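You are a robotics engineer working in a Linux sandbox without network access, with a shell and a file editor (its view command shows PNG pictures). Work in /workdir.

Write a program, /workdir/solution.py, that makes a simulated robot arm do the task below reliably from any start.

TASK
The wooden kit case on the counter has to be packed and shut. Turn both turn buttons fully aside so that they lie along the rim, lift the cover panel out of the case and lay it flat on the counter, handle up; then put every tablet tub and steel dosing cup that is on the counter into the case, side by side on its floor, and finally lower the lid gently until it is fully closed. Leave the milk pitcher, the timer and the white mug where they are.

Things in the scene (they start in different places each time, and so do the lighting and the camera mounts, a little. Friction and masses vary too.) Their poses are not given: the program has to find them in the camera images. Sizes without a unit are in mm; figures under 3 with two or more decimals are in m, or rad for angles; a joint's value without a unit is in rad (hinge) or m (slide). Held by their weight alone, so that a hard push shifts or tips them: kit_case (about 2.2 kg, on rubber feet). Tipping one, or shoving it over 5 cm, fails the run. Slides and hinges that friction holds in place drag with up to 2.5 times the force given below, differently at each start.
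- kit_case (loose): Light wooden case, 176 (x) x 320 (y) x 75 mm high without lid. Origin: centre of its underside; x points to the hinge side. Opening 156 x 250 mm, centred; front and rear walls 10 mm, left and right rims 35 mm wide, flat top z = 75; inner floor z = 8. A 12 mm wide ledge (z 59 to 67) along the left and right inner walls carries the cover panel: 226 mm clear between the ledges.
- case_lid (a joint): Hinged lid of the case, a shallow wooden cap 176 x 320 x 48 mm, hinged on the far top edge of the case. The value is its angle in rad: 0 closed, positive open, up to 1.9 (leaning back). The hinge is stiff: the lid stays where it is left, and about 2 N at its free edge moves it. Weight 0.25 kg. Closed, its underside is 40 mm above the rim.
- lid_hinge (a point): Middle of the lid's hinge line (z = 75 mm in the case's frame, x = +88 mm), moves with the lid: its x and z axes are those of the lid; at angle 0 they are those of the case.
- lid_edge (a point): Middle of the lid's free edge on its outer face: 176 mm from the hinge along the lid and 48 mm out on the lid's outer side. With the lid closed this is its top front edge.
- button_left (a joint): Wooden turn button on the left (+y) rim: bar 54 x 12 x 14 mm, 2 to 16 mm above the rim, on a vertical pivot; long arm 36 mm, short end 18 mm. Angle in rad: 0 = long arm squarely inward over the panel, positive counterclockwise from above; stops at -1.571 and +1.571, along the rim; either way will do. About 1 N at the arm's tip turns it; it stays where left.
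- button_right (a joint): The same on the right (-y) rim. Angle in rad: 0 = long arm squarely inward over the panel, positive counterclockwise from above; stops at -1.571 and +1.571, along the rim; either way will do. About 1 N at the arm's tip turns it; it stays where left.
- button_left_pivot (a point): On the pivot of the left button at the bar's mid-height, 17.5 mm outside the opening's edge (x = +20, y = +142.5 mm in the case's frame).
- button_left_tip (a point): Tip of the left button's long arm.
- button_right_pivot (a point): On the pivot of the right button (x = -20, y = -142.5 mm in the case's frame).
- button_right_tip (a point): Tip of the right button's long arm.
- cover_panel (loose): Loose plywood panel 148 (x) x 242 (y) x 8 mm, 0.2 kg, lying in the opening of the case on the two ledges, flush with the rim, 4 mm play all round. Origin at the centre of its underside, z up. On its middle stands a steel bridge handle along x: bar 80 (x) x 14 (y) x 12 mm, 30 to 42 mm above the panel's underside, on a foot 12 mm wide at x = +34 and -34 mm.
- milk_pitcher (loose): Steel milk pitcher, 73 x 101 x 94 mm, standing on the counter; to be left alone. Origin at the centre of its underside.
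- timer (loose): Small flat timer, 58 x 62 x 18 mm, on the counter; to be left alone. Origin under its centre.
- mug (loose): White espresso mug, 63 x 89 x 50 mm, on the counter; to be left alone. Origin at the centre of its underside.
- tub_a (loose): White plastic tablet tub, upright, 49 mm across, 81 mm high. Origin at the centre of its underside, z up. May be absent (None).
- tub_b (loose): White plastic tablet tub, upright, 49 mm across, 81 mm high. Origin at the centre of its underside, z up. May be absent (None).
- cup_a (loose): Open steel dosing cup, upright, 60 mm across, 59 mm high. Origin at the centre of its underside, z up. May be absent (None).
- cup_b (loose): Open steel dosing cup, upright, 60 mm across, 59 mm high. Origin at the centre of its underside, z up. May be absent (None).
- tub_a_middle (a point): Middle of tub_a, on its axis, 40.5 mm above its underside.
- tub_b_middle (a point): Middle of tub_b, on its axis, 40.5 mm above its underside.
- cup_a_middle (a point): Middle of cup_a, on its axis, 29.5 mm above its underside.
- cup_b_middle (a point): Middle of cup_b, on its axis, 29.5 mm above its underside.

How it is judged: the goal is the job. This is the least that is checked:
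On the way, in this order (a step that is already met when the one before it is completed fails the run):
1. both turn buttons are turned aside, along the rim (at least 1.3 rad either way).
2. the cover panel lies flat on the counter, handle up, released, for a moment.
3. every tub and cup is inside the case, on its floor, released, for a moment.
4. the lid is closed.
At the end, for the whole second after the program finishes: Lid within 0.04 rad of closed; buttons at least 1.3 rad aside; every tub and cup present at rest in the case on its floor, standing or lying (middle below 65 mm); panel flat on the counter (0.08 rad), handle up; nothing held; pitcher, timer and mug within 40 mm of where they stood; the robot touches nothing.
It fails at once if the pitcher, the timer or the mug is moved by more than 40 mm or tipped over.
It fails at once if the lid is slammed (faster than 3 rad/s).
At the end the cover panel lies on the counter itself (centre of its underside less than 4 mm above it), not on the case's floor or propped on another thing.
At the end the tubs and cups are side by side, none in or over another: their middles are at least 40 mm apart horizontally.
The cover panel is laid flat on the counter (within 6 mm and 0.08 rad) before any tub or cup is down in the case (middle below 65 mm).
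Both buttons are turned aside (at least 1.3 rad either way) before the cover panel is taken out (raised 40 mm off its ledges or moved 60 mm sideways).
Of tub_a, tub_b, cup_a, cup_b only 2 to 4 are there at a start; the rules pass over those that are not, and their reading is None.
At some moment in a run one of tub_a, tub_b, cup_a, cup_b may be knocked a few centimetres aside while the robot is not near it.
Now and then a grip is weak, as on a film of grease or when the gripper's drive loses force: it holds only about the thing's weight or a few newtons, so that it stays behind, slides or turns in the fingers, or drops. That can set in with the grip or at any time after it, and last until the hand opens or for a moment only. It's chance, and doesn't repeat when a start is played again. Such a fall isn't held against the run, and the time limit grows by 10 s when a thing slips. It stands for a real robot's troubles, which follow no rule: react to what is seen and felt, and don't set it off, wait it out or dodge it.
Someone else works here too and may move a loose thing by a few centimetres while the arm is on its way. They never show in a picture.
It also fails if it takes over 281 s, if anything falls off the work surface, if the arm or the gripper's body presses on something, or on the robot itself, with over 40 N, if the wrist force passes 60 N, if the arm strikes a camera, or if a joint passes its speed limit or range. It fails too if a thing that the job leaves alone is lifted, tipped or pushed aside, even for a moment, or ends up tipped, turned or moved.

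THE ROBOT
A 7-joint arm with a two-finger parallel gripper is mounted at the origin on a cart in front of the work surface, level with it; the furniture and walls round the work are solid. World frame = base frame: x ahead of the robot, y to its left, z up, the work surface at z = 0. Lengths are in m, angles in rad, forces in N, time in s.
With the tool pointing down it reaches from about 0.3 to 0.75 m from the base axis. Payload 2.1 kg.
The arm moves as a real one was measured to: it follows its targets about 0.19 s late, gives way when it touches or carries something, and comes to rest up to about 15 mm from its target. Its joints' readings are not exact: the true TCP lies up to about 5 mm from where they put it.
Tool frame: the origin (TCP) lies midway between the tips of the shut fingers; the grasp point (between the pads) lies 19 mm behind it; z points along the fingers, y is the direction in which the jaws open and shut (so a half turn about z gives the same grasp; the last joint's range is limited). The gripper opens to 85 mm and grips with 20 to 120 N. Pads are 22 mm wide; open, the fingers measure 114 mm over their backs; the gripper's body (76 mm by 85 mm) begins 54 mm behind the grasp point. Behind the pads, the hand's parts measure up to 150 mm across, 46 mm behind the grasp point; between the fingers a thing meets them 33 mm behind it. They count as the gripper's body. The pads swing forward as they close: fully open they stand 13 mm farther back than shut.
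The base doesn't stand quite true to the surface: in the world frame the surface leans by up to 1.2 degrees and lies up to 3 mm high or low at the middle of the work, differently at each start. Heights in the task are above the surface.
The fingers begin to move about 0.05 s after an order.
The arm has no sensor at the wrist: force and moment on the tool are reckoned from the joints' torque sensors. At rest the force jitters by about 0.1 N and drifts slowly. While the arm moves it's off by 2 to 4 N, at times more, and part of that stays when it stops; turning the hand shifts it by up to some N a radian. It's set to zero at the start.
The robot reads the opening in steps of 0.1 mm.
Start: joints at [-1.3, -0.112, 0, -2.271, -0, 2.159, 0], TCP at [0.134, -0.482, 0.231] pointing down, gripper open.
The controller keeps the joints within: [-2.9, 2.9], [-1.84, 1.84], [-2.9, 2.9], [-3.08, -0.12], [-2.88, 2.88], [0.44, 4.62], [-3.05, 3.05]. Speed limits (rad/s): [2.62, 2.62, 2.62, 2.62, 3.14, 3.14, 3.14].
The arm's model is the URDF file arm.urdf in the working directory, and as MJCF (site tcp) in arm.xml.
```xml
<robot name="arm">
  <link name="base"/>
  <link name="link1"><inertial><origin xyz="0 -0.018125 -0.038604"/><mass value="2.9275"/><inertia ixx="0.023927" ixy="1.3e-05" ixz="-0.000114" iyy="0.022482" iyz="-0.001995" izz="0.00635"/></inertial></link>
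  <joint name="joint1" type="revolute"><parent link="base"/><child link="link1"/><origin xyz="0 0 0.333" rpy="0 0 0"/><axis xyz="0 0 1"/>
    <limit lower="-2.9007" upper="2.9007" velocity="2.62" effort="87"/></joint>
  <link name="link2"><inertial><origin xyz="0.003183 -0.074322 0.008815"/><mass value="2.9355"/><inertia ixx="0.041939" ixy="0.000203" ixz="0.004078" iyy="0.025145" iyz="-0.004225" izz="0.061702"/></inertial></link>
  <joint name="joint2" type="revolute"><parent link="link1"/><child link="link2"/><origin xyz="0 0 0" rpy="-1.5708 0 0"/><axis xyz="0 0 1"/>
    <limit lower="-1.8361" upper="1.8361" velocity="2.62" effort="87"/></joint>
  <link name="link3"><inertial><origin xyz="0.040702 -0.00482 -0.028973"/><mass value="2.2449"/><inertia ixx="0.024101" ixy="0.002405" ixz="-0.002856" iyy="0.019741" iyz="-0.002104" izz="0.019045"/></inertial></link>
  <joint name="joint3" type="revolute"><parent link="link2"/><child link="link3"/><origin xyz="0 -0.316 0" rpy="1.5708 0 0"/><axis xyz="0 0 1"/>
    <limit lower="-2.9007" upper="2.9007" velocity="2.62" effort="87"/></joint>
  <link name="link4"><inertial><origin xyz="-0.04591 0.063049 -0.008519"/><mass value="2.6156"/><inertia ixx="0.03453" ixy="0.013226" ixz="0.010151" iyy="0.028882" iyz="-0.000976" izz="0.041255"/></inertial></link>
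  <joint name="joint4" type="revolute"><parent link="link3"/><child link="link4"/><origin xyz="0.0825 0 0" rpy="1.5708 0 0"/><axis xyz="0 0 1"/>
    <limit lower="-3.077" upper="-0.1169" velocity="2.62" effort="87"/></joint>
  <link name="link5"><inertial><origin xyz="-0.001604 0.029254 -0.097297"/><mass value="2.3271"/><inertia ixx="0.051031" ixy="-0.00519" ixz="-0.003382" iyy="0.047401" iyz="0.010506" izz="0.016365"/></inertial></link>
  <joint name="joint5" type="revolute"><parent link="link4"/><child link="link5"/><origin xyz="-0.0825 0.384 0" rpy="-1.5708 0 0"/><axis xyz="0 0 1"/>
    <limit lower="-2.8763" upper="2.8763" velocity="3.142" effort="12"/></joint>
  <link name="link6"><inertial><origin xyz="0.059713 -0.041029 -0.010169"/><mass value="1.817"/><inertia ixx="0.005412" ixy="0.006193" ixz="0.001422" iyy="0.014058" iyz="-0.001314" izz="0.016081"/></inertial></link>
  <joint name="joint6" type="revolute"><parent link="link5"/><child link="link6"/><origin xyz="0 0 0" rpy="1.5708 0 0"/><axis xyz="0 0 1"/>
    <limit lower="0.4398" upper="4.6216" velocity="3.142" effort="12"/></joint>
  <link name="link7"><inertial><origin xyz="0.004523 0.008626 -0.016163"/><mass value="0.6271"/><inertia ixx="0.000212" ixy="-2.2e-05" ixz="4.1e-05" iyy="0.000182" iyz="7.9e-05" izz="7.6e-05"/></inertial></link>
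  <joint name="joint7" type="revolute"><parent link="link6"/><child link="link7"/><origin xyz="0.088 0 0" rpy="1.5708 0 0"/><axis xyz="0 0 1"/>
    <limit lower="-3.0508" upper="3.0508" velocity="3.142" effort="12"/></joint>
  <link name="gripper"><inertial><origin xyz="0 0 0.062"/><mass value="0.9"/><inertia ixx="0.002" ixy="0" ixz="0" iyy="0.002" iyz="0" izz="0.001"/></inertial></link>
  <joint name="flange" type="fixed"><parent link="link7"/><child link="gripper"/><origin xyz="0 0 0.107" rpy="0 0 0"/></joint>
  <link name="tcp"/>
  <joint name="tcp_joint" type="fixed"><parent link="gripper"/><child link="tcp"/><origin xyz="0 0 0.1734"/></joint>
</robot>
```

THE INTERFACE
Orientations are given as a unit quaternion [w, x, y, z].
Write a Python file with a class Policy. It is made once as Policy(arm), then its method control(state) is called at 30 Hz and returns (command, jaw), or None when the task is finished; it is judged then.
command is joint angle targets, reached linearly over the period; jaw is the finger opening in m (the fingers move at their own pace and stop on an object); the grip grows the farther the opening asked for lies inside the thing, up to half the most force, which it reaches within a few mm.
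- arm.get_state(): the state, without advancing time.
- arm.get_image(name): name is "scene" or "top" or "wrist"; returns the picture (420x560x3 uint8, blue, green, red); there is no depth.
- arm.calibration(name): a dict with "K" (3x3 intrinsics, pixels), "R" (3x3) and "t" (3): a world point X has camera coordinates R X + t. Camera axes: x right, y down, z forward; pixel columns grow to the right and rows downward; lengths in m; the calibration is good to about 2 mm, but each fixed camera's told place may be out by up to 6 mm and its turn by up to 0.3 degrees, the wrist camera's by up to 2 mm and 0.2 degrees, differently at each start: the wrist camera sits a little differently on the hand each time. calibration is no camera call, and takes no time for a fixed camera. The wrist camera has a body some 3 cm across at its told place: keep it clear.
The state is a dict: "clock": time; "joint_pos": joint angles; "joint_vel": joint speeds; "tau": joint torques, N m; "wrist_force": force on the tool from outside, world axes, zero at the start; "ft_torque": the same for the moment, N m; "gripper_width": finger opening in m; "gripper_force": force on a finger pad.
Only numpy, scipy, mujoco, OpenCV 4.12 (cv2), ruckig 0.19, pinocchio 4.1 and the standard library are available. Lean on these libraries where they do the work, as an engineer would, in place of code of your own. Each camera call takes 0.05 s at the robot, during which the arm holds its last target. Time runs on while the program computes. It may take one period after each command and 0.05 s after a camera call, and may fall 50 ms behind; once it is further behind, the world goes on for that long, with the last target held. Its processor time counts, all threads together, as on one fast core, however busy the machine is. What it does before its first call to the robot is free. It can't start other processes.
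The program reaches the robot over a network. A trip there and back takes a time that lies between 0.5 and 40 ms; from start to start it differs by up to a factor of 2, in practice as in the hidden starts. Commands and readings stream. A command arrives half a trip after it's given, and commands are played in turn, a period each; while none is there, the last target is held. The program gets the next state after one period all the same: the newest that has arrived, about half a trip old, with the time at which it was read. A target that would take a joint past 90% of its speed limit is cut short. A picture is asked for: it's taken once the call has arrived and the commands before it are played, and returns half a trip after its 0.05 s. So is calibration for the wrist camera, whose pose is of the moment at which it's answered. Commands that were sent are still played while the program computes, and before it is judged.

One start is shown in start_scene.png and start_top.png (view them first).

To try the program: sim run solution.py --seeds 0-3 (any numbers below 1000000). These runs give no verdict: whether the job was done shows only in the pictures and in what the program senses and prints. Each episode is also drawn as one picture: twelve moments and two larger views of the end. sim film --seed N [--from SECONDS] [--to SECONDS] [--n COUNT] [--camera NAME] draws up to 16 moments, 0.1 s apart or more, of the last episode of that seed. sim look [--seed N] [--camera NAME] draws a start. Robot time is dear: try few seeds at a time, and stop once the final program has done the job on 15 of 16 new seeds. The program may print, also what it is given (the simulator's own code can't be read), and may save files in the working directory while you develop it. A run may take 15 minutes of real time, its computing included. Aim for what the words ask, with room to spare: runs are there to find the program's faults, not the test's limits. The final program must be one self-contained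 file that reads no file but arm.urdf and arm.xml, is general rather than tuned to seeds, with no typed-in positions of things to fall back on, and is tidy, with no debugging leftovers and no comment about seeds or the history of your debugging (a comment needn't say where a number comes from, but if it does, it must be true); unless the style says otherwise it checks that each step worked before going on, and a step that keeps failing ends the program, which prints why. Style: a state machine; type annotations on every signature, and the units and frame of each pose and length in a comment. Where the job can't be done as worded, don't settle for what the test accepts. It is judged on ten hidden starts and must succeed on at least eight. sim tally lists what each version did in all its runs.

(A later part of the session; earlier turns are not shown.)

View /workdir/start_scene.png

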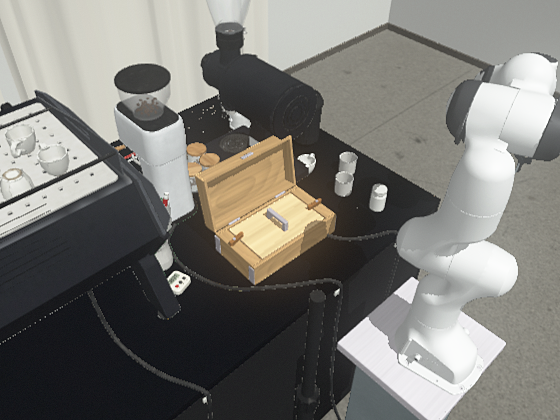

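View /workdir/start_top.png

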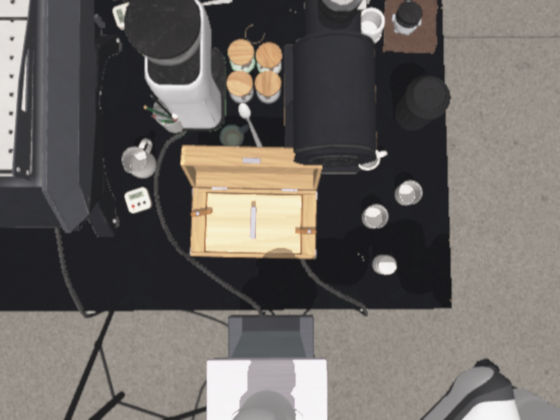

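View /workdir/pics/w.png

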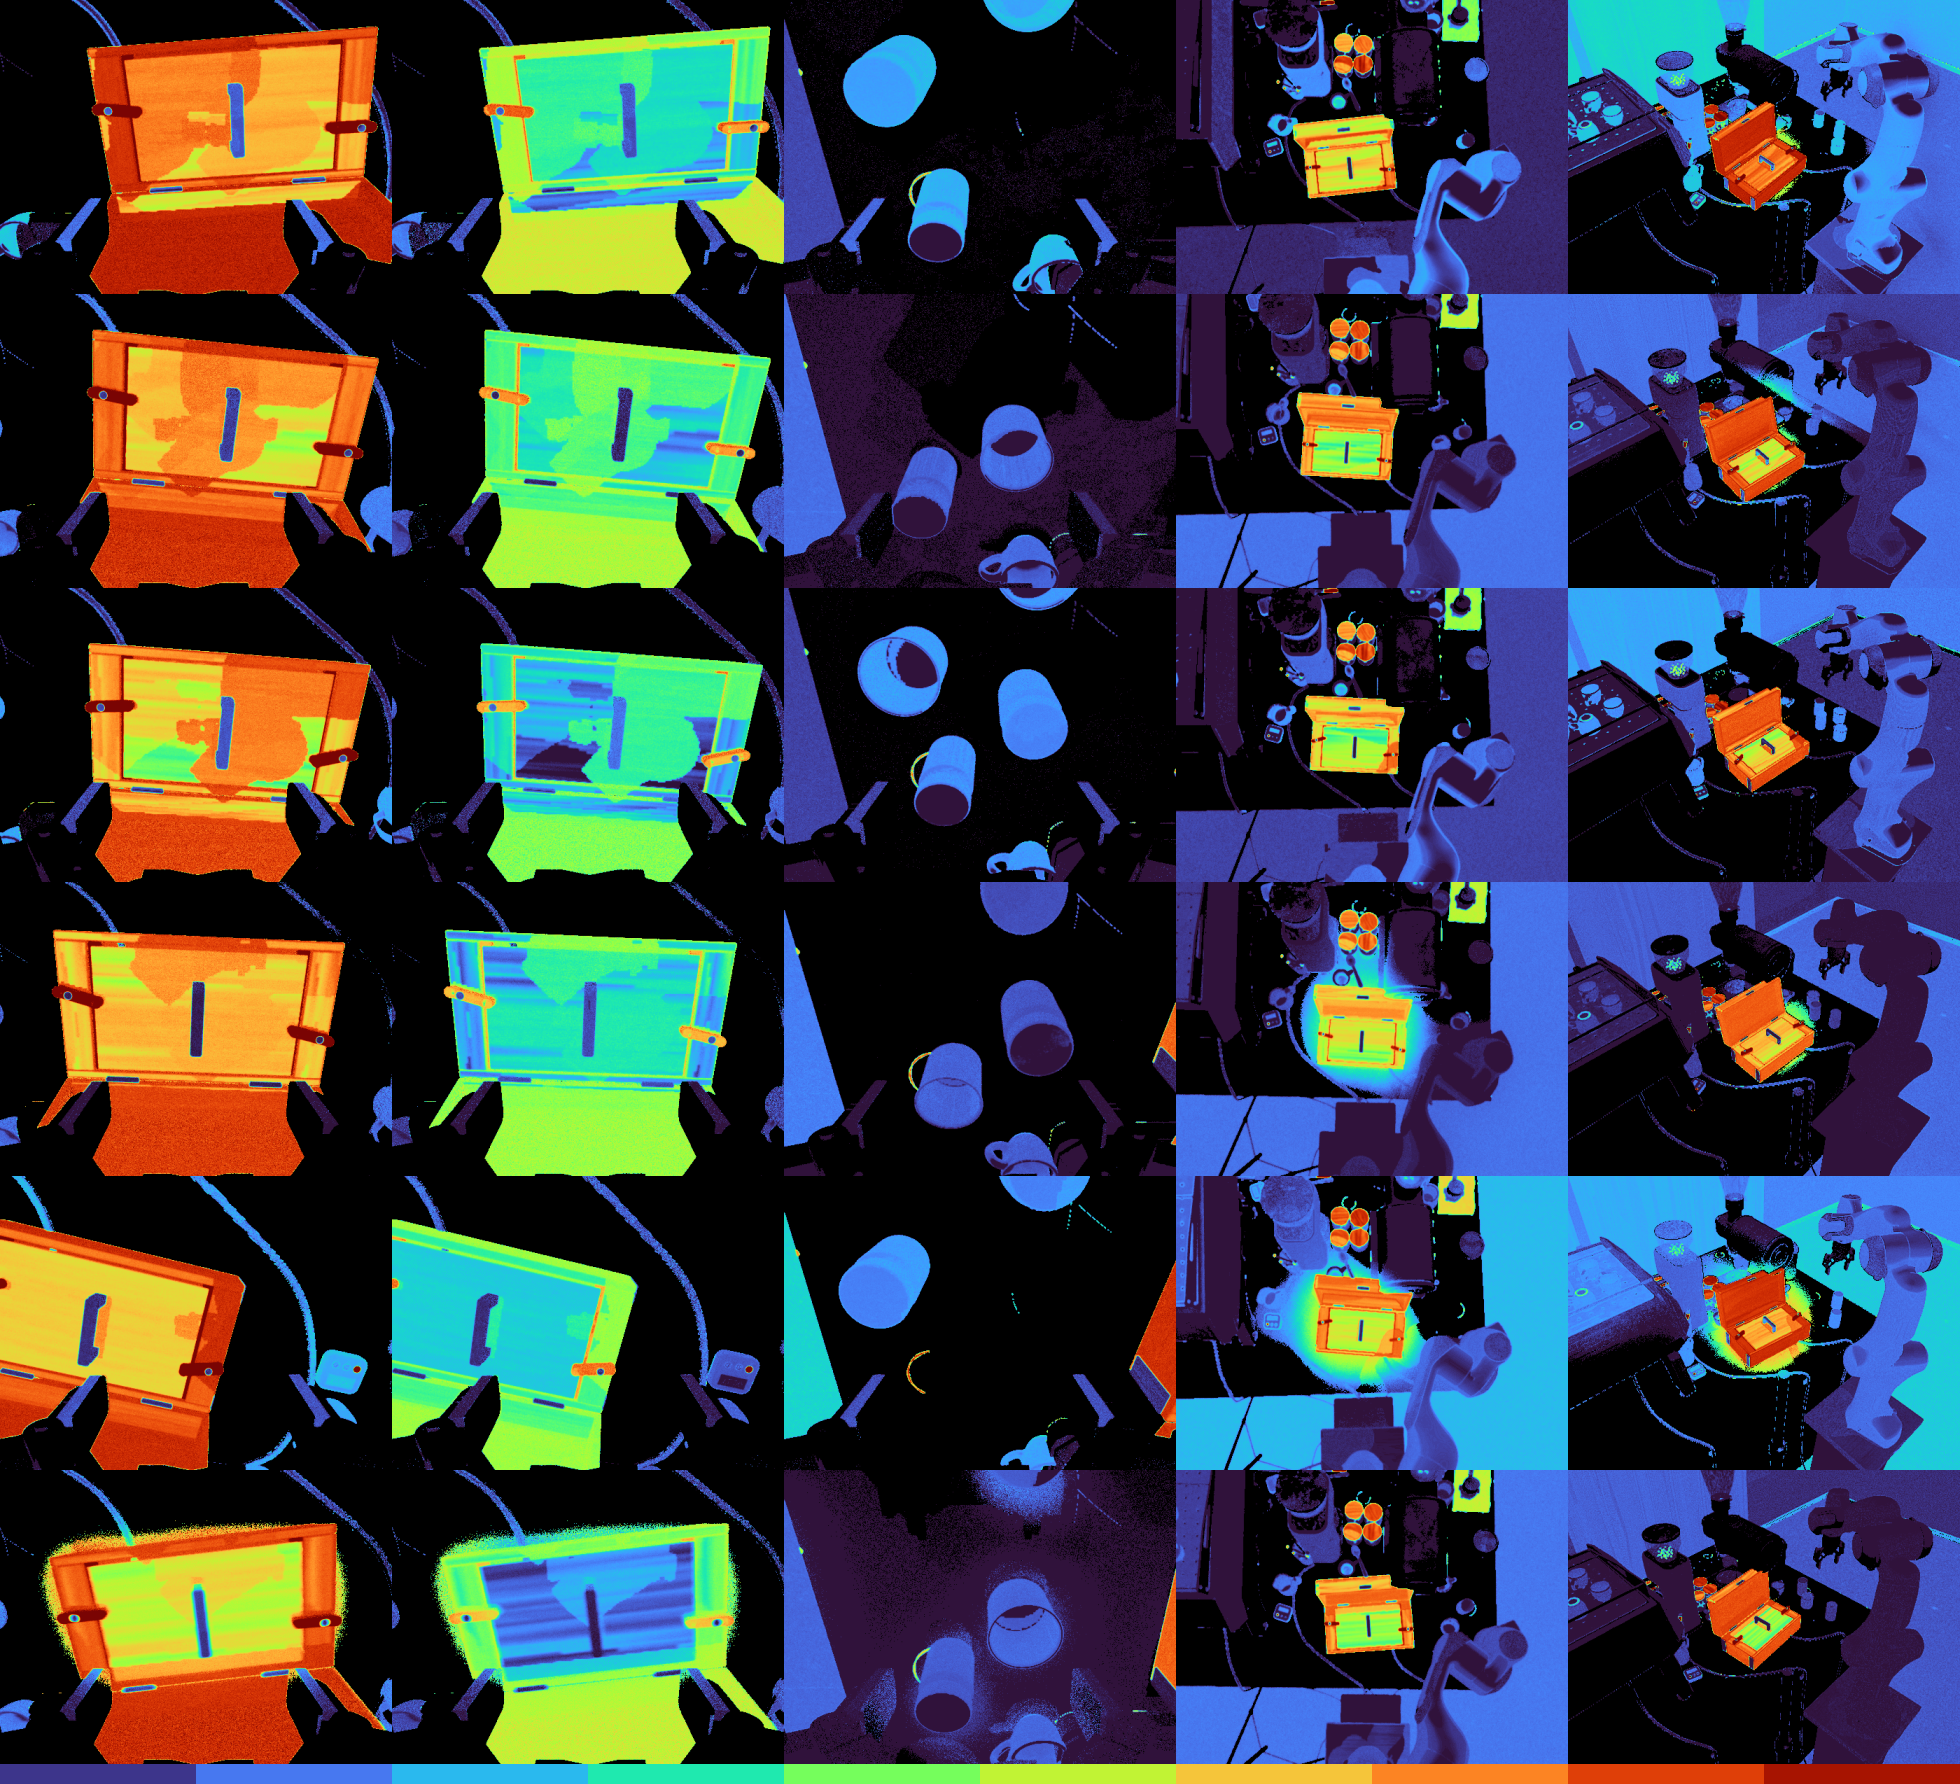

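```bash
cd /workdir; cat > src/b_vision.py <<'E'
# ---------------------------------------------------------------------------------- geometry

JAW_OPEN = 0.085            # m
CASE_HALF = np.array([0.088, 0.160])      # m, case frame: half the outside, x and y
CAVITY_HALF = np.array([0.078, 0.113])    # m, case frame: half the room between walls and ledges
FLOOR_Z, LEDGE_Z, RIM_Z, BUTTON_Z = 0.008, 0.067, 0.075, 0.091   # m, case frame
LID_LENGTH, LID_DEPTH = 0.176, 0.048      # m, from the hinge to the free edge; out from the rim
PIVOT = np.array([0.020, 0.1425])         # m, case frame: the left button's; the right's is opposite
PANEL_HALF = np.array([0.074, 0.121])     # m, panel frame
BAR_Z, BAR_WIDTH = 0.036, 0.014           # m, panel frame: the handle bar's middle height, its width
LEFT, RIGHT = 1, -1                       # the sign of a button's y in the case frame


def ramp(value: Array | float, low: float, high: float) -> Array:
    """0 at `low`, 1 at `high`, linear between and constant beyond."""
    return np.clip((value - low) / (high - low), 0.0, 1.0)


def rotation(pose: Array) -> Array:
    """A pose's axes as the columns of a matrix."""
    return Rotation.from_euler("xyz", pose[3:6]).as_matrix()


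def to_world(pose: Array, points: Array | Sequence[float]) -> Array:
    """Points (m) from a pose's own frame into the world frame."""
    return np.asarray(points) @ rotation(pose).T + pose[:3]


def to_local(pose: Array, points: Array) -> Array:
    """Points (m) from the world frame into a pose's own frame."""
    return (points - pose[:3]) @ rotation(pose)


def box(x: Sequence[float], y: Sequence[float], z: Sequence[float]) -> Array:
    """The corners (m) of a box given by its limits on each axis."""
    return np.array(list(product(x, y, z)))


@dataclass(frozen=True)
class Kind:
    name: str
    radius: float           # m
    height: float           # m

    @cached_property
    def corners(self) -> Array:
        """Points (m) on both end circles, from the cylinder's middle, z along its axis."""
        turn = np.linspace(0, 2 * np.pi, 32, endpoint=False)
        return np.array([[self.radius * np.cos(a), self.radius * np.sin(a), z * self.height]
                         for a in turn for z in (-0.5, 0.5)])


TUB, CUP = Kind("tub", 0.0245, 0.081), Kind("cup", 0.030, 0.059)


@dataclass
class Item:
    """A tub or cup."""
    kind: Kind
    pose: Array             # of its middle, z along its axis
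    score: float            # the share of its outline that the pictures confirm

    @property
    def axis(self) -> Array:
        """Unit vector, world frame."""
        return rotation(self.pose)[:, 2]

    @property
    def upright(self) -> bool:
        return abs(self.axis[2]) > 0.8

    @property
    def corners(self) -> Array:
        """Points (m, world frame) on both end circles."""
        return to_world(self.pose, self.kind.corners)


@dataclass
class Case:
    pose: Array
    lid: float              # rad, 0 when closed

    def lid_point(self, along: Array | float, y: Array | float, out: Array | float) -> Array:
        """World points (m) `along` the lid from the hinge, at case y, and `out` from its rim."""
        cos, sin = np.cos(self.lid), np.sin(self.lid)
        local = [CASE_HALF[0] - along * cos + out * sin, y, RIM_Z + along * sin + out * cos]
        return to_world(self.pose, np.stack(local, axis=-1))

    def counter_z(self, point: Array) -> float:
        """World height (m) of the counter, the plane the case stands on, at a world x, y (m)."""
        normal = rotation(self.pose)[:, 2]
        return self.pose[2] - normal[:2] @ (point[:2] - self.pose[:2]) / normal[2]

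    def surrounds(self, point: Array) -> bool:
        """Whether a world point (m) is over the case's outline."""
        return bool(np.all(np.abs(to_local(self.pose, point)[:2]) < CASE_HALF))


# ------------------------------------------------------------------------------------ vision

class Finish(Enum):
    WOOD = auto()
    PALE = auto()           # white plastic or steel
    BUTTON = auto()         # the buttons' redder wood


@dataclass
class View:
    """One picture with its calibration: a world point X (m) is at R X + t in the camera frame."""
    image: Array
    K: Array
    R: Array
    t: Array
    slop: float             # px, by how much the calibration may shift the whole picture
    hidden: Array           # nonzero where the robot covers the picture

    @property
    def centre(self) -> Array:
        """The camera's place (m, world frame)."""
        return -self.R.T @ self.t

    def project(self, points: Array) -> Array:
        """Pixels of world points (m)."""
        rays = (points @ self.R.T + self.t) @ self.K.T
        return rays[..., :2] / np.maximum(rays[..., 2:], 0.01)

    def lift(self, pixels: Array, height: float) -> Array:
        """World points (m) seen at some pixels, taken to lie at a world height (m)."""
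        rays = np.insert(np.asarray(pixels, float), 2, 1.0, axis=-1) @ np.linalg.inv(self.K).T @ self.R
        return self.centre + rays * (height - self.centre[2]) / rays[..., 2:]

    def scale(self, point: Array) -> float:
        """px per m at a world point (m)."""
        return self.K[0, 0] / max((self.R @ point + self.t)[2], 0.01)

    def hide(self, corners: Array) -> None:
        """Mark the pixels covered by a convex solid, given by its world corners (m)."""
        cv2.fillConvexPoly(self.hidden, cv2.convexHull(self.project(corners).astype(np.int32)), 1)

    def shows(self, pixels: Array) -> Array:
        """Which pixels are in the picture and not covered by the robot."""
        return sample(1 - self.hidden, pixels, cv2.INTER_NEAREST, cv2.BORDER_CONSTANT) > 0

    @cached_property
    def colour(self) -> Array:
        return cv2.GaussianBlur(self.image.astype(np.float32), (0, 0), 0.6)

    @cached_property
    def maps(self) -> dict[Finish, Array]:
        """For each finish: the picture's brightness where it has that hue, 0 elsewhere."""
        blue, _, red = cv2.split(self.colour)
        warmth = (red - blue) / (red + 10)
        wood = ramp(warmth, 0.15, 0.22)
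        return {Finish.WOOD: red * wood, Finish.PALE: red * (1 - wood),
                Finish.BUTTON: 150 * ramp(warmth, 0.43, 0.55) * ramp(red, 50, 80)}


def sample(image: Array, pixels: Array, interpolation: int = cv2.INTER_LINEAR,
           border: int = cv2.BORDER_REPLICATE) -> Array:
    """An image's values at an array of pixels."""
    grid = pixels.astype(np.float32).reshape(len(pixels), -1, 2)
    values = cv2.remap(image, grid, None, interpolation, borderMode=border)
    return values.reshape(pixels.shape[:-1] + image.shape[2:])


def outline(view: View, solids: Sequence[Array], shift: Array) -> tuple[Array, Array]:
    """Samples along the visible joint outline of convex solids (world corners, m).

    Returns the matrix that blends all corners into the samples, and their outward normals in
    the picture. `shift` (px) is added to every projection.
    """
    pixels = view.project(np.vstack(solids)) + shift
    firsts = np.cumsum([0] + [len(solid) for solid in solids])
    hulls = [a + cv2.convexHull(pixels[a:b].astype(np.float32), returnPoints=False)[:, 0]
             for a, b in zip(firsts, firsts[1:])]
    blends, normals = [], []
    for hull in hulls:
        following = np.roll(hull, -1)
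        sides = pixels[following] - pixels[hull]
        lengths = np.linalg.norm(sides, axis=1) + 1e-9
        ends = np.cumsum(lengths)
        count = int(np.clip(ends[-1] / 3, 12, 120))
        travel = (np.arange(count) + 0.5) * ends[-1] / count
        side = np.searchsorted(ends, travel)
        rest = (ends[side] - travel) / lengths[side]
        blend = np.zeros((count, len(pixels)))
        blend[np.arange(count), hull[side]] = rest
        blend[np.arange(count), following[side]] += 1 - rest
        normal = sides[side, ::-1] * [1, -1] / lengths[side, None]
        points = blend @ pixels
        keep = view.shows(points + 3 * normal) & view.shows(points - 3 * normal)
        for other in hulls:
            if other is not hull:
                polygon = pixels[other].astype(np.float32)
                keep &= [cv2.pointPolygonTest(polygon, p, False) < 0 for p in points + 2 * normal]
        blends.append(blend[keep])
        normals.append(normal[keep])
    return np.vstack(blends), np.vstack(normals)


def find_edges(view: View, finish: Finish, points: Array, normals: Array, reach: float,
               ) -> tuple[Array, Array]:
    """How far (px) along each normal a finish ends, within `reach` (px), and how clearly (0..1)."""
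    steps = np.arange(-np.ceil(reach) - 3, np.ceil(reach) + 4)
    lines = points[:, None] + steps[:, None] * normals[:, None]
    profile = sample(view.maps[finish], lines)
    inside, outside = profile[:, 1:-5], np.maximum(profile[:, 5:-1], profile[:, 6:])
    clarity = ramp(inside - outside, 15, 55) * ramp(outside, 150, 90) * view.shows(lines[:, 6:])
    fall = ramp(profile[:, 2:-4] - profile[:, 4:-2], 0, 120)
    best = np.argmax(clarity * (1 + fall) / (1 + (steps[3:-3] / reach) ** 2), axis=1)
    colours = sample(view.colour, lines)
    contrast = np.sum((colours[:, 2:] - colours[:, :-2]) ** 2, axis=2) + 1e-6
    window = best[:, None] + np.arange(1, 4)
    weights = np.take_along_axis(contrast, window, axis=1)
    offsets = np.sum(weights * steps[window + 1], axis=1) / weights.sum(axis=1)
    return offsets, clarity[np.arange(len(best)), best]


def fit(shape: Callable[[Array], Sequence[Array]], guess: Array, spread: Sequence[float],
        views: Sequence[View], finish: Finish, reach: float) -> tuple[Array, float]:
    """Fit the outline of convex solids to pictures.

    `shape` gives the solids' world corners (m) for some parameters; `spread` says how far each
    parameter is expected from `guess` (0 fixes it); edges are sought within `reach` (m) at
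    first. Returns the parameters and the share of the visible outline that lies on an edge.
    """
    basis = np.diag(spread)[:, np.flatnonzero(spread)]
    free = basis.shape[1]
    unknowns = np.zeros(free + 2 * len(views))    # in spreads, then each view's shift in slops

    def match(fraction: float) -> list[tuple]:
        solids = shape(guess + basis @ unknowns[:free])
        corners, matches = np.vstack(solids), []
        for index, view in enumerate(views):
            shift = view.slop * unknowns[free + 2 * index:][:2]
            blend, normals = outline(view, solids, shift)
            if len(blend) >= 6:
                points = blend @ view.project(corners) + shift
                span = max(3.0, fraction * reach * view.scale(corners.mean(axis=0)))
                offsets, clarity = find_edges(view, finish, points, normals, span)
                weights = clarity / np.sqrt(1 + (3 * offsets / span) ** 4)
                edges = points + offsets[:, None] * normals
                matches.append((index, blend, normals, edges, weights, offsets, clarity))
        return matches

    def residuals(trial: Array, matches: list[tuple]) -> Array:
        corners = np.vstack(shape(guess + basis @ trial[:free]))
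        parts = [2 * trial]
        for index, blend, normals, edges, weights, *_ in matches:
            points = blend @ views[index].project(corners) + views[index].slop * trial[free + 2 * index:][:2]
            parts.append(weights * np.sum((points - edges) * normals, axis=1))
        return np.concatenate(parts)

    for fraction in (1.0, 1.0, 0.5, 0.25, 0.1, 0.0):
        unknowns = least_squares(residuals, unknowns, max_nfev=2, x_scale=1e3, args=(match(fraction),)).x
    hits = [(np.abs(offsets) < 1.6) & (clarity > 0.4) for *_, offsets, clarity in match(0.0)]
    return guess + basis @ unknowns[:free], float(np.mean(np.concatenate(hits))) if hits else 0.0


def case_solids(parameters: Array) -> list[Array]:
    """World corners (m) of the case's body and lid, for its pose followed by the lid angle."""
    case = Case(parameters[:6], parameters[6])
    x, y = np.outer(CASE_HALF, [-1, 1])
    return [to_world(case.pose, box(x, y, (0, RIM_Z))),
            case.lid_point(*box((0, LID_LENGTH), y, (0, LID_DEPTH)).T)]


def fit_case(case: Case, spread: Sequence[float], views: Sequence[View], reach: float,
             ) -> tuple[Case, float]:
    """Refine the case's pose and lid angle; see `fit`."""
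    found, score = fit(case_solids, np.r_[case.pose, case.lid], spread, views, Finish.WOOD, reach)
    return Case(found[:6], found[6]), score


def find_case(top: View, scene: View) -> tuple[Case, float]:
    """Find the open case, the largest wooden thing in the top picture, with no prior pose."""
    mask = cv2.morphologyEx((top.maps[Finish.WOOD] > 110).astype(np.uint8), cv2.MORPH_CLOSE, np.ones((3, 3)))
    contours = cv2.findContours(mask, cv2.RETR_EXTERNAL, cv2.CHAIN_APPROX_NONE)[0]
    points = top.lift(max(contours, key=cv2.contourArea)[:, 0], RIM_Z)
    angle = np.radians(cv2.minAreaRect(points[:, :2].astype(np.float32))[2])
    pose = np.array([0, 0, 0, 0, 0, (angle + np.pi / 4) % (np.pi / 2) - np.pi / 4])
    local = to_local(pose, points)
    front = np.percentile(local[:, 0], 5)
    sides = local[local[:, 0] < front + CASE_HALF[0], 1]
    pose[:3] = to_world(pose, [front + CASE_HALF[0], (sides.min() + sides.max()) / 2, 0.0])
    return fit_case(Case(pose, 1.75), [0.02, 0.02, 0, 0, 0, 0.1, 0.2], [top, scene], 0.025)


def button_point(side: int, turn: float, along: Array | float, ahead: Array | float) -> Array:
    """Case-frame x, y (m) of points `along` a button's long arm and `ahead` of it.

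    `turn` (rad) is 0 with the long arm inward and pi/2 with it along the rim toward the front;
    "ahead" is the way the long arm moves as `turn` grows.
    """
    arm = np.array([-np.sin(turn), -side * np.cos(turn)])
    way = np.array([-np.cos(turn), side * np.sin(turn)])
    return side * PIVOT + np.multiply.outer(along, arm) + np.multiply.outer(ahead, way)


def find_button(view: View, case: Case, side: int) -> tuple[float, float]:
    """A button's turn (rad, as in `button_point`) and the score of the fit."""
    def bar(turn: float, points: Array) -> Array:
        return to_world(case.pose, np.c_[button_point(side, turn, points[:, 0], points[:, 1]), points[:, 2]])

    face = box(np.linspace(0.008, 0.033, 12), (-0.003, 0, 0.003), (BUTTON_Z - 0.003,))
    turns = np.linspace(-np.pi / 2, np.pi / 2, 41)
    redness = [sample(view.maps[Finish.BUTTON], view.project(bar(turn, face))).mean() for turn in turns]
    corners = box((-0.017, 0.035), (-0.0055, 0.0055), (RIM_Z + 0.003, BUTTON_Z - 0.001))
    found, score = fit(lambda p: [bar(p[0], corners) + [p[1], p[2], 0]], np.array([turns[np.argmax(redness)], 0, 0]),
                       [0.2, 0.003, 0.003], [view], Finish.BUTTON, 0.005)
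    return found[0], score


def handle_solids(pose: Array) -> list[Array]:
    """World corners (m) of the handle's bar and feet, for a panel pose."""
    across = (-BAR_WIDTH / 2, BAR_WIDTH / 2)
    return [to_world(pose, box(x, across, z)) for x, z in (((-0.040, 0.040), (0.030, 0.042)),
                                                           ((-0.040, -0.028), (0.008, 0.030)),
                                                           ((0.028, 0.040), (0.008, 0.030)))]


def board_solids(pose: Array) -> list[Array]:
    """World corners (m) of the panel's board, for a panel pose."""
    return [to_world(pose, box(*np.outer(PANEL_HALF, [-1, 1]), (0, 0.008)))]


def pale_blobs(view: View, height: float) -> list[tuple[Array, float]]:
    """Centre (px) and radius (m, if at that world height) of each thick pale patch in a picture."""
    mask = ((view.maps[Finish.PALE] > 85) & (view.hidden == 0)).astype(np.uint8)
    mask = ndimage.binary_fill_holes(mask).astype(np.uint8)
    depth = cv2.distanceTransform(np.pad(mask, 1), cv2.DIST_L2, 5)[1:-1, 1:-1]
    ridge = cv2.GaussianBlur(depth, (0, 0), 2.0)
    rows, columns = np.nonzero((ridge == cv2.dilate(ridge, np.ones((5, 5)))) & (depth > 3))
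    blobs: list[tuple[Array, float]] = []
    for index in np.argsort(-depth[rows, columns]):
        pixel = np.array([columns[index], rows[index]], float)
        scale = view.scale(view.lift(pixel, height))
        radius = depth[rows[index], columns[index]] / scale
        if 0.014 < radius < 0.045 and all(np.linalg.norm(pixel - p) > 1.4 * r * scale for p, r in blobs):
            blobs.append((pixel, radius))
    return blobs


def fit_item(item: Item, spread: Sequence[float], views: Sequence[View], reach: float) -> Item:
    """Refine an item's pose; see `fit`."""
    pose, score = fit(lambda p: [to_world(p, item.kind.corners)], item.pose, spread, views, Finish.PALE, reach)
    return Item(item.kind, pose, score)


def identify(views: Sequence[View], pixel: Array, ground: float) -> Item:
    """The tub or cup, standing or else lying on a surface at world height `ground` (m), that
    best explains the patch at a pixel of the first view."""
    def attempt(kind: Kind, middle: float, pitch: float, yaw: float) -> Item:
        pose = np.r_[views[0].lift(pixel, ground + middle), 0.0, pitch, yaw]
        return fit_item(Item(kind, pose, 0.0), [0.02, 0.02, 0.001, 0, 0, 0.5 if pitch else 0], views, 0.016)

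    fits = [attempt(kind, kind.height / 2, 0.0, 0.0) for kind in (TUB, CUP)]
    if max(item.score for item in fits) < 0.8:
        fits += [attempt(kind, kind.radius, np.pi / 2, yaw)
                 for kind in (TUB, CUP) for yaw in np.arange(4) * np.pi / 4]
    return max(fits, key=lambda item: item.score)


E
cat > dev/vt.py <<'E'
import pickle,glob,time,sys,types,numpy as np,cv2
mod=types.ModuleType('sol'); sys.modules['sol']=mod
exec(open('src/a_head.py').read()+open('src/b_vision.py').read(),mod.__dict__)
from sol import *
np.set_printoptions(linewidth=200,suppress=True,precision=4)
def mk(d,n):
    im,c=d[n]; v=View(im,np.array(c['K']),np.array(c['R']),np.array(c['t']),0 if n=='wrist' else 3,np.zeros(im.shape[:2],np.uint8))
    if n=='wrist':
        for P in ([(0,370),(120,280),(165,280),(165,420),(0,420)],[(560,370),(450,280),(405,280),(405,420),(560,420)]): cv2.fillPoly(v.hidden,[np.array(P)],1)
    return v
def draw(im,v,solids,col=(0,255,0),k=1):
    for s in solids: cv2.polylines(im,[cv2.convexHull(((v.project(s)*k+(k-1)/2)*16).astype(np.int32))],True,col,1,cv2.LINE_AA,4)
def tile(ims,n,fn):
    while len(ims)%n: ims.append(ims[0]*0)
    cv2.imwrite(fn,np.vstack([np.hstack(ims[i:i+n]) for i in range(0,len(ims),n)]))
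if __name__=='__main__':
    for s in range(12):
        d=pickle.load(open(f'data/s{s}.pkl','rb'));top,sc=mk(d,'top'),mk(d,'scene')
        t=time.time();c,score=find_case(top,sc);print(s,c.pose,'%.3f %.2f  %.2fs'%(c.lid,score,time.time()-t))
        t=time.time()
        for p,r in pale_blobs(top,.05):
            X=top.lift(p,.05)
            if np.hypot(*X[:2])<.8 and X[0]>.28:
                it=identify([top],p,0);print('    ',X[:2].round(3),'%.3f'%r,it.kind.name,it.upright,'%.2f'%it.score)
        print('  %.2fs'%(time.time()-t))
    ims=[]
    for f in sorted(glob.glob('data/p2_*')):
        _,p=pickle.load(open(f,'rb'));c,_=find_case(mk(p[0],'top'),mk(p[0],'scene'));print(c)
        v=mk(p[2],'wrist');c,sc=fit_case(c,[.02,.02,.005,.012,.012,.05,.05],[v],.02);print(c,sc,[find_button(v,c,s) for s in(1,-1)])
        im=v.image.copy();draw(im,v,case_solids(np.r_[c.pose,c.lid]))
        pn,sc=fit(handle_solids,np.r_[to_world(c.pose,[0,0,LEDGE_Z]),c.pose[3:]],[.005,.005,.002,0,0,.03],[v],Finish.PALE,.01);draw(im,v,handle_solids(pn));print(to_local(c.pose,pn[:3]),sc)
        for k in (0,1):
            v=mk(p[k],'wrist');o=v.image.copy()
            for px,r in pale_blobs(v,.05):
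                it=identify([v],px,c.counter_z(v.lift(px,.05)));print('    ',it.pose[:3],'%.3f'%r,it.kind.name,it.upright,'%.2f'%it.score);draw(o,v,[it.corners],(0,0,255))
            ims.append(o)
        ims.append(im)
    tile(ims,3,'pics/w.png')
E
OMP_NUM_THREADS=1 python3 dev/vt.py
```

View /workdir/pics/w.png

```text
0 [ 0.5046 -0.0058  0.      0.      0.     -0.154 ] 1.769 0.87  0.04s
     [0.665 0.303] 0.038 tub False 0.55
     [ 0.592 -0.372] 0.032 cup True 1.00
     [ 0.516 -0.313] 0.032 cup True 1.00
     [0.58  0.338] 0.031 cup False 0.90
     [ 0.387 -0.29 ] 0.027 tub True 1.00
     [ 0.451 -0.384] 0.026 tub True 1.00
     [0.751 0.082] 0.024 tub True 0.70
  0.39s
1 [ 0.4881  0.0299  0.      0.      0.     -0.0293] 1.794 0.93  0.05s
     [0.679 0.331] 0.037 cup False 0.67
     [ 0.526 -0.298] 0.032 cup True 1.00
     [0.572 0.335] 0.031 cup True 0.81
     [ 0.467 -0.396] 0.026 tub True 1.00
     [0.733 0.099] 0.024 cup True 0.92
  0.20s
2 [ 0.4857 -0.0017  0.      0.      0.     -0.1297] 1.710 0.97  0.04s
     [0.692 0.328] 0.038 tub True 0.60
     [ 0.395 -0.299] 0.031 cup True 1.00
     [0.581 0.342] 0.031 cup True 0.89
     [ 0.511 -0.302] 0.031 cup True 1.00
     [ 0.469 -0.382] 0.026 tub True 1.00
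     [ 0.599 -0.38 ] 0.026 tub True 1.00
     [0.743 0.081] 0.019 cup True 0.85
  0.23s
3 [ 0.4714 -0.0085  0.      0.      0.      0.024 ] 1.781 0.91  0.04s
     [0.646 0.321] 0.037 cup False 0.67
     [ 0.4   -0.307] 0.031 cup True 1.00
     [0.577 0.328] 0.032 tub True 0.75
     [0.743 0.083] 0.027 cup True 0.88
     [ 0.472 -0.408] 0.026 tub True 1.00
     [ 0.507 -0.32 ] 0.026 tub True 1.00
  0.30s
4 [ 0.5193  0.017   0.      0.      0.     -0.1254] 1.841 0.85  0.04s
     [0.67  0.335] 0.036 cup False 0.77
     [0.581 0.338] 0.031 cup True 0.89
     [ 0.449 -0.378] 0.031 cup True 1.00
     [ 0.393 -0.3  ] 0.026 tub True 1.00
     [ 0.569 -0.377] 0.027 tub True 1.00
  0.18s
5 [ 0.5169  0.0301  0.      0.      0.     -0.0715] 1.661 0.89  0.04s
     [0.645 0.317] 0.035 cup True 0.85
     [ 0.39  -0.301] 0.031 cup True 1.00
     [ 0.467 -0.396] 0.031 cup True 1.00
     [0.573 0.346] 0.031 cup True 0.81
     [ 0.553 -0.054] 0.028 cup False 0.72
     [ 0.5 -0.3] 0.026 tub True 1.00
     [ 0.571 -0.372] 0.026 tub True 1.00
     [0.737 0.09 ] 0.025 cup True 0.92
     [0.549 0.114] 0.019 cup False 0.55
  0.34s
6 [ 0.5024  0.0021  0.      0.      0.     -0.0353] 1.804 0.90  0.04s
     [0.656 0.312] 0.036 tub True 0.79
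     [0.578 0.346] 0.031 cup True 0.81
     [ 0.589 -0.37 ] 0.031 cup True 1.00
     [0.743 0.087] 0.030 cup True 0.88
     [ 0.413 -0.322] 0.026 tub True 1.00
     [ 0.515 -0.302] 0.027 tub True 1.00
     [ 0.697 -0.305] 0.015 cup False 0.34
  0.29s
7 [ 0.504   0.0377  0.      0.      0.     -0.0872] 1.802 0.89  0.05s
     [0.653 0.299] 0.036 cup True 0.67
     [ 0.531 -0.308] 0.031 cup True 1.00
     [0.572 0.335] 0.031 cup True 0.86
     [ 0.546 -0.027] 0.026 tub False 0.56
     [ 0.574 -0.393] 0.026 tub True 1.00
     [0.745 0.088] 0.023 tub True 0.79
     [0.532 0.076] 0.021 tub False 0.55
     [ 0.504 -0.053] 0.020 tub False 0.56
     [ 0.478 -0.016] 0.017 tub True 0.50
  0.68s
8 [0.4897 0.045  0.     0.     0.     0.0876] 1.684 0.95  0.04s
     [0.655 0.302] 0.036 cup True 0.81
     [ 0.392 -0.312] 0.031 cup True 1.00
     [0.573 0.337] 0.032 cup True 0.85
     [ 0.455 -0.408] 0.026 tub True 1.00
     [0.74  0.083] 0.026 cup True 0.85
     [ 0.577 -0.393] 0.026 tub True 1.00
  0.13s
9 [0.5233 0.0018 0.     0.     0.     0.086 ] 1.673 0.88  0.04s
     [0.682 0.318] 0.035 cup True 0.78
     [ 0.53  -0.305] 0.032 cup True 1.00
     [0.577 0.331] 0.031 cup True 0.85
     [ 0.394 -0.315] 0.027 tub True 1.00
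     [ 0.608 -0.364] 0.026 tub True 1.00
     [0.741 0.089] 0.021 cup True 0.92
  0.20s
10 [ 0.5258 -0.0073  0.      0.      0.     -0.111 ] 1.751 0.86  0.04s
     [0.654 0.332] 0.038 tub False 0.59
     [0.571 0.33 ] 0.032 cup True 0.93
     [ 0.473 -0.404] 0.027 tub True 1.00
     [ 0.397 -0.297] 0.026 tub True 1.00
     [0.756 0.089] 0.019 tub False 0.45
  0.27s
11 [ 0.4667  0.0138  0.      0.      0.     -0.1391] 1.832 0.97  0.04s
     [0.646 0.298] 0.037 cup True 0.74
     [ 0.46  -0.391] 0.032 cup True 1.00
     [ 0.393 -0.294] 0.032 cup True 1.00
     [0.561 0.339] 0.031 cup True 0.85
     [ 0.508 -0.285] 0.026 tub True 1.00
     [0.726 0.083] 0.020 cup True 0.92
     [ 0.682 -0.316] 0.017 tub True 0.52
  0.31s
Case(pose=array([0.4896, 0.0449, 0.    , 0.    , 0.    , 0.0875]), lid=np.float64(1.6833071407811862))
Case(pose=array([ 0.4853,  0.0428,  0.0005, -0.0004,  0.0041,  0.0766]), lid=np.float64(1.678306352823093)) 0.9770114942528736 [(np.float64(0.026246605737386026), 0.9107142857142857), (np.float64(-0.14701041624806999), 0.9454545454545454)]
[0.0009 0.0007 0.0656] 0.9456521739130435
     [ 0.3905 -0.3137  0.032 ] 0.032 cup True 1.00
     [ 0.4542 -0.4073  0.0409] 0.026 tub True 0.93
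     [ 0.5755 -0.396   0.0404] 0.026 tub True 0.95
     [ 0.4565 -0.405   0.0393] 0.028 tub True 0.75
     [ 0.5867 -0.3798  0.0391] 0.026 tub True 0.78
     [ 0.5761 -0.5155  0.0251] 0.024 tub False 0.53
     [ 0.6652 -0.2534  0.0302] 0.015 cup False 0.40
     [ 0.6946 -0.2672  0.0245] 0.015 tub False 0.74
Case(pose=array([ 0.504 ,  0.0376,  0.    ,  0.    ,  0.    , -0.0874]), lid=np.float64(1.8012458545881191))
Case(pose=array([ 0.503 ,  0.0361,  0.0024,  0.0034, -0.0034, -0.0885]), lid=np.float64(1.8061367071784191)) 0.9662921348314607 [(np.float64(0.01766232415214369), 0.8703703703703703), (np.float64(-0.12506614417094672), 0.8571428571428571)]
[-0.0003  0.0004  0.0655] 0.978021978021978
     [ 0.5265 -0.3152  0.0302] 0.031 cup True 1.00
     [ 0.5643 -0.3939  0.0413] 0.026 tub True 0.71
     [ 0.6949 -0.2945  0.032 ] 0.026 cup False 0.57
     [ 0.5282 -0.3123  0.0285] 0.030 cup True 0.64
     [ 0.5712 -0.5115  0.0255] 0.025 tub False 0.48
     [ 0.5675 -0.3921  0.0417] 0.024 tub True 0.65
     [ 0.6873 -0.2967  0.032 ] 0.024 cup False 0.58
Case(pose=array([ 0.517 ,  0.0301,  0.    ,  0.    ,  0.    , -0.0717]), lid=np.float64(1.6595557348444514))
Case(pose=array([ 0.5128,  0.0306, -0.0008, -0.0002,  0.0006, -0.073 ]), lid=np.float64(1.6595557348444514)) 0.963855421686747 [(np.float64(-0.2898662496831257), 0.8888888888888888), (np.float64(0.08951292475504603), 0.8727272727272727)]
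[-0.0011 -0.0008  0.0653] 0.956989247311828
     [ 0.388  -0.306   0.0288] 0.031 cup True 1.00
     [ 0.4646 -0.4021  0.0279] 0.030 cup True 0.99
     [ 0.4943 -0.3031  0.0392] 0.025 tub True 0.68
     [ 0.5657 -0.3744  0.0396] 0.025 tub True 0.61
     [ 0.7134 -0.2978  0.0292] 0.020 cup False 0.69
     [ 0.4671 -0.4005  0.0253] 0.030 cup True 0.72
     [ 0.4973 -0.3017  0.0382] 0.026 tub True 0.32
     [ 0.5756 -0.5098  0.0237] 0.026 tub False 0.46
     [ 0.5676 -0.3721  0.0394] 0.025 tub True 0.58
     [ 0.7112 -0.2918  0.0293] 0.015 cup False 0.69
Case(pose=array([ 0.5024,  0.002 ,  0.    ,  0.    ,  0.    , -0.0352]), lid=np.float64(1.8033600523544417))
Case(pose=array([ 0.4982, -0.002 ,  0.0047, -0.0023,  0.0065, -0.0446]), lid=np.float64(1.8093480900247365)) 0.9767441860465116 [(np.float64(0.23314577449287505), 0.8703703703703703), (np.float64(-0.261228539132668), 0.8448275862068966)]
[0.0011 0.0006 0.066 ] 0.990909090909091
     [ 0.4086 -0.3184  0.0456] 0.026 tub True 0.83
     [ 0.5826 -0.3725  0.0336] 0.030 cup True 1.00
     [ 0.5098 -0.3011  0.0449] 0.026 tub True 0.98
     [ 0.6989 -0.3025  0.0342] 0.022 cup False 0.56
     [ 0.5121 -0.2986  0.0431] 0.027 tub True 0.74
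     [ 0.5858 -0.3701  0.0318] 0.029 cup True 0.99
     [ 0.4088 -0.3169  0.0457] 0.018 tub True 0.85
     [ 0.579  -0.5131  0.0297] 0.024 tub False 0.54
     [ 0.7119 -0.2857  0.0338] 0.021 cup True 0.58
```

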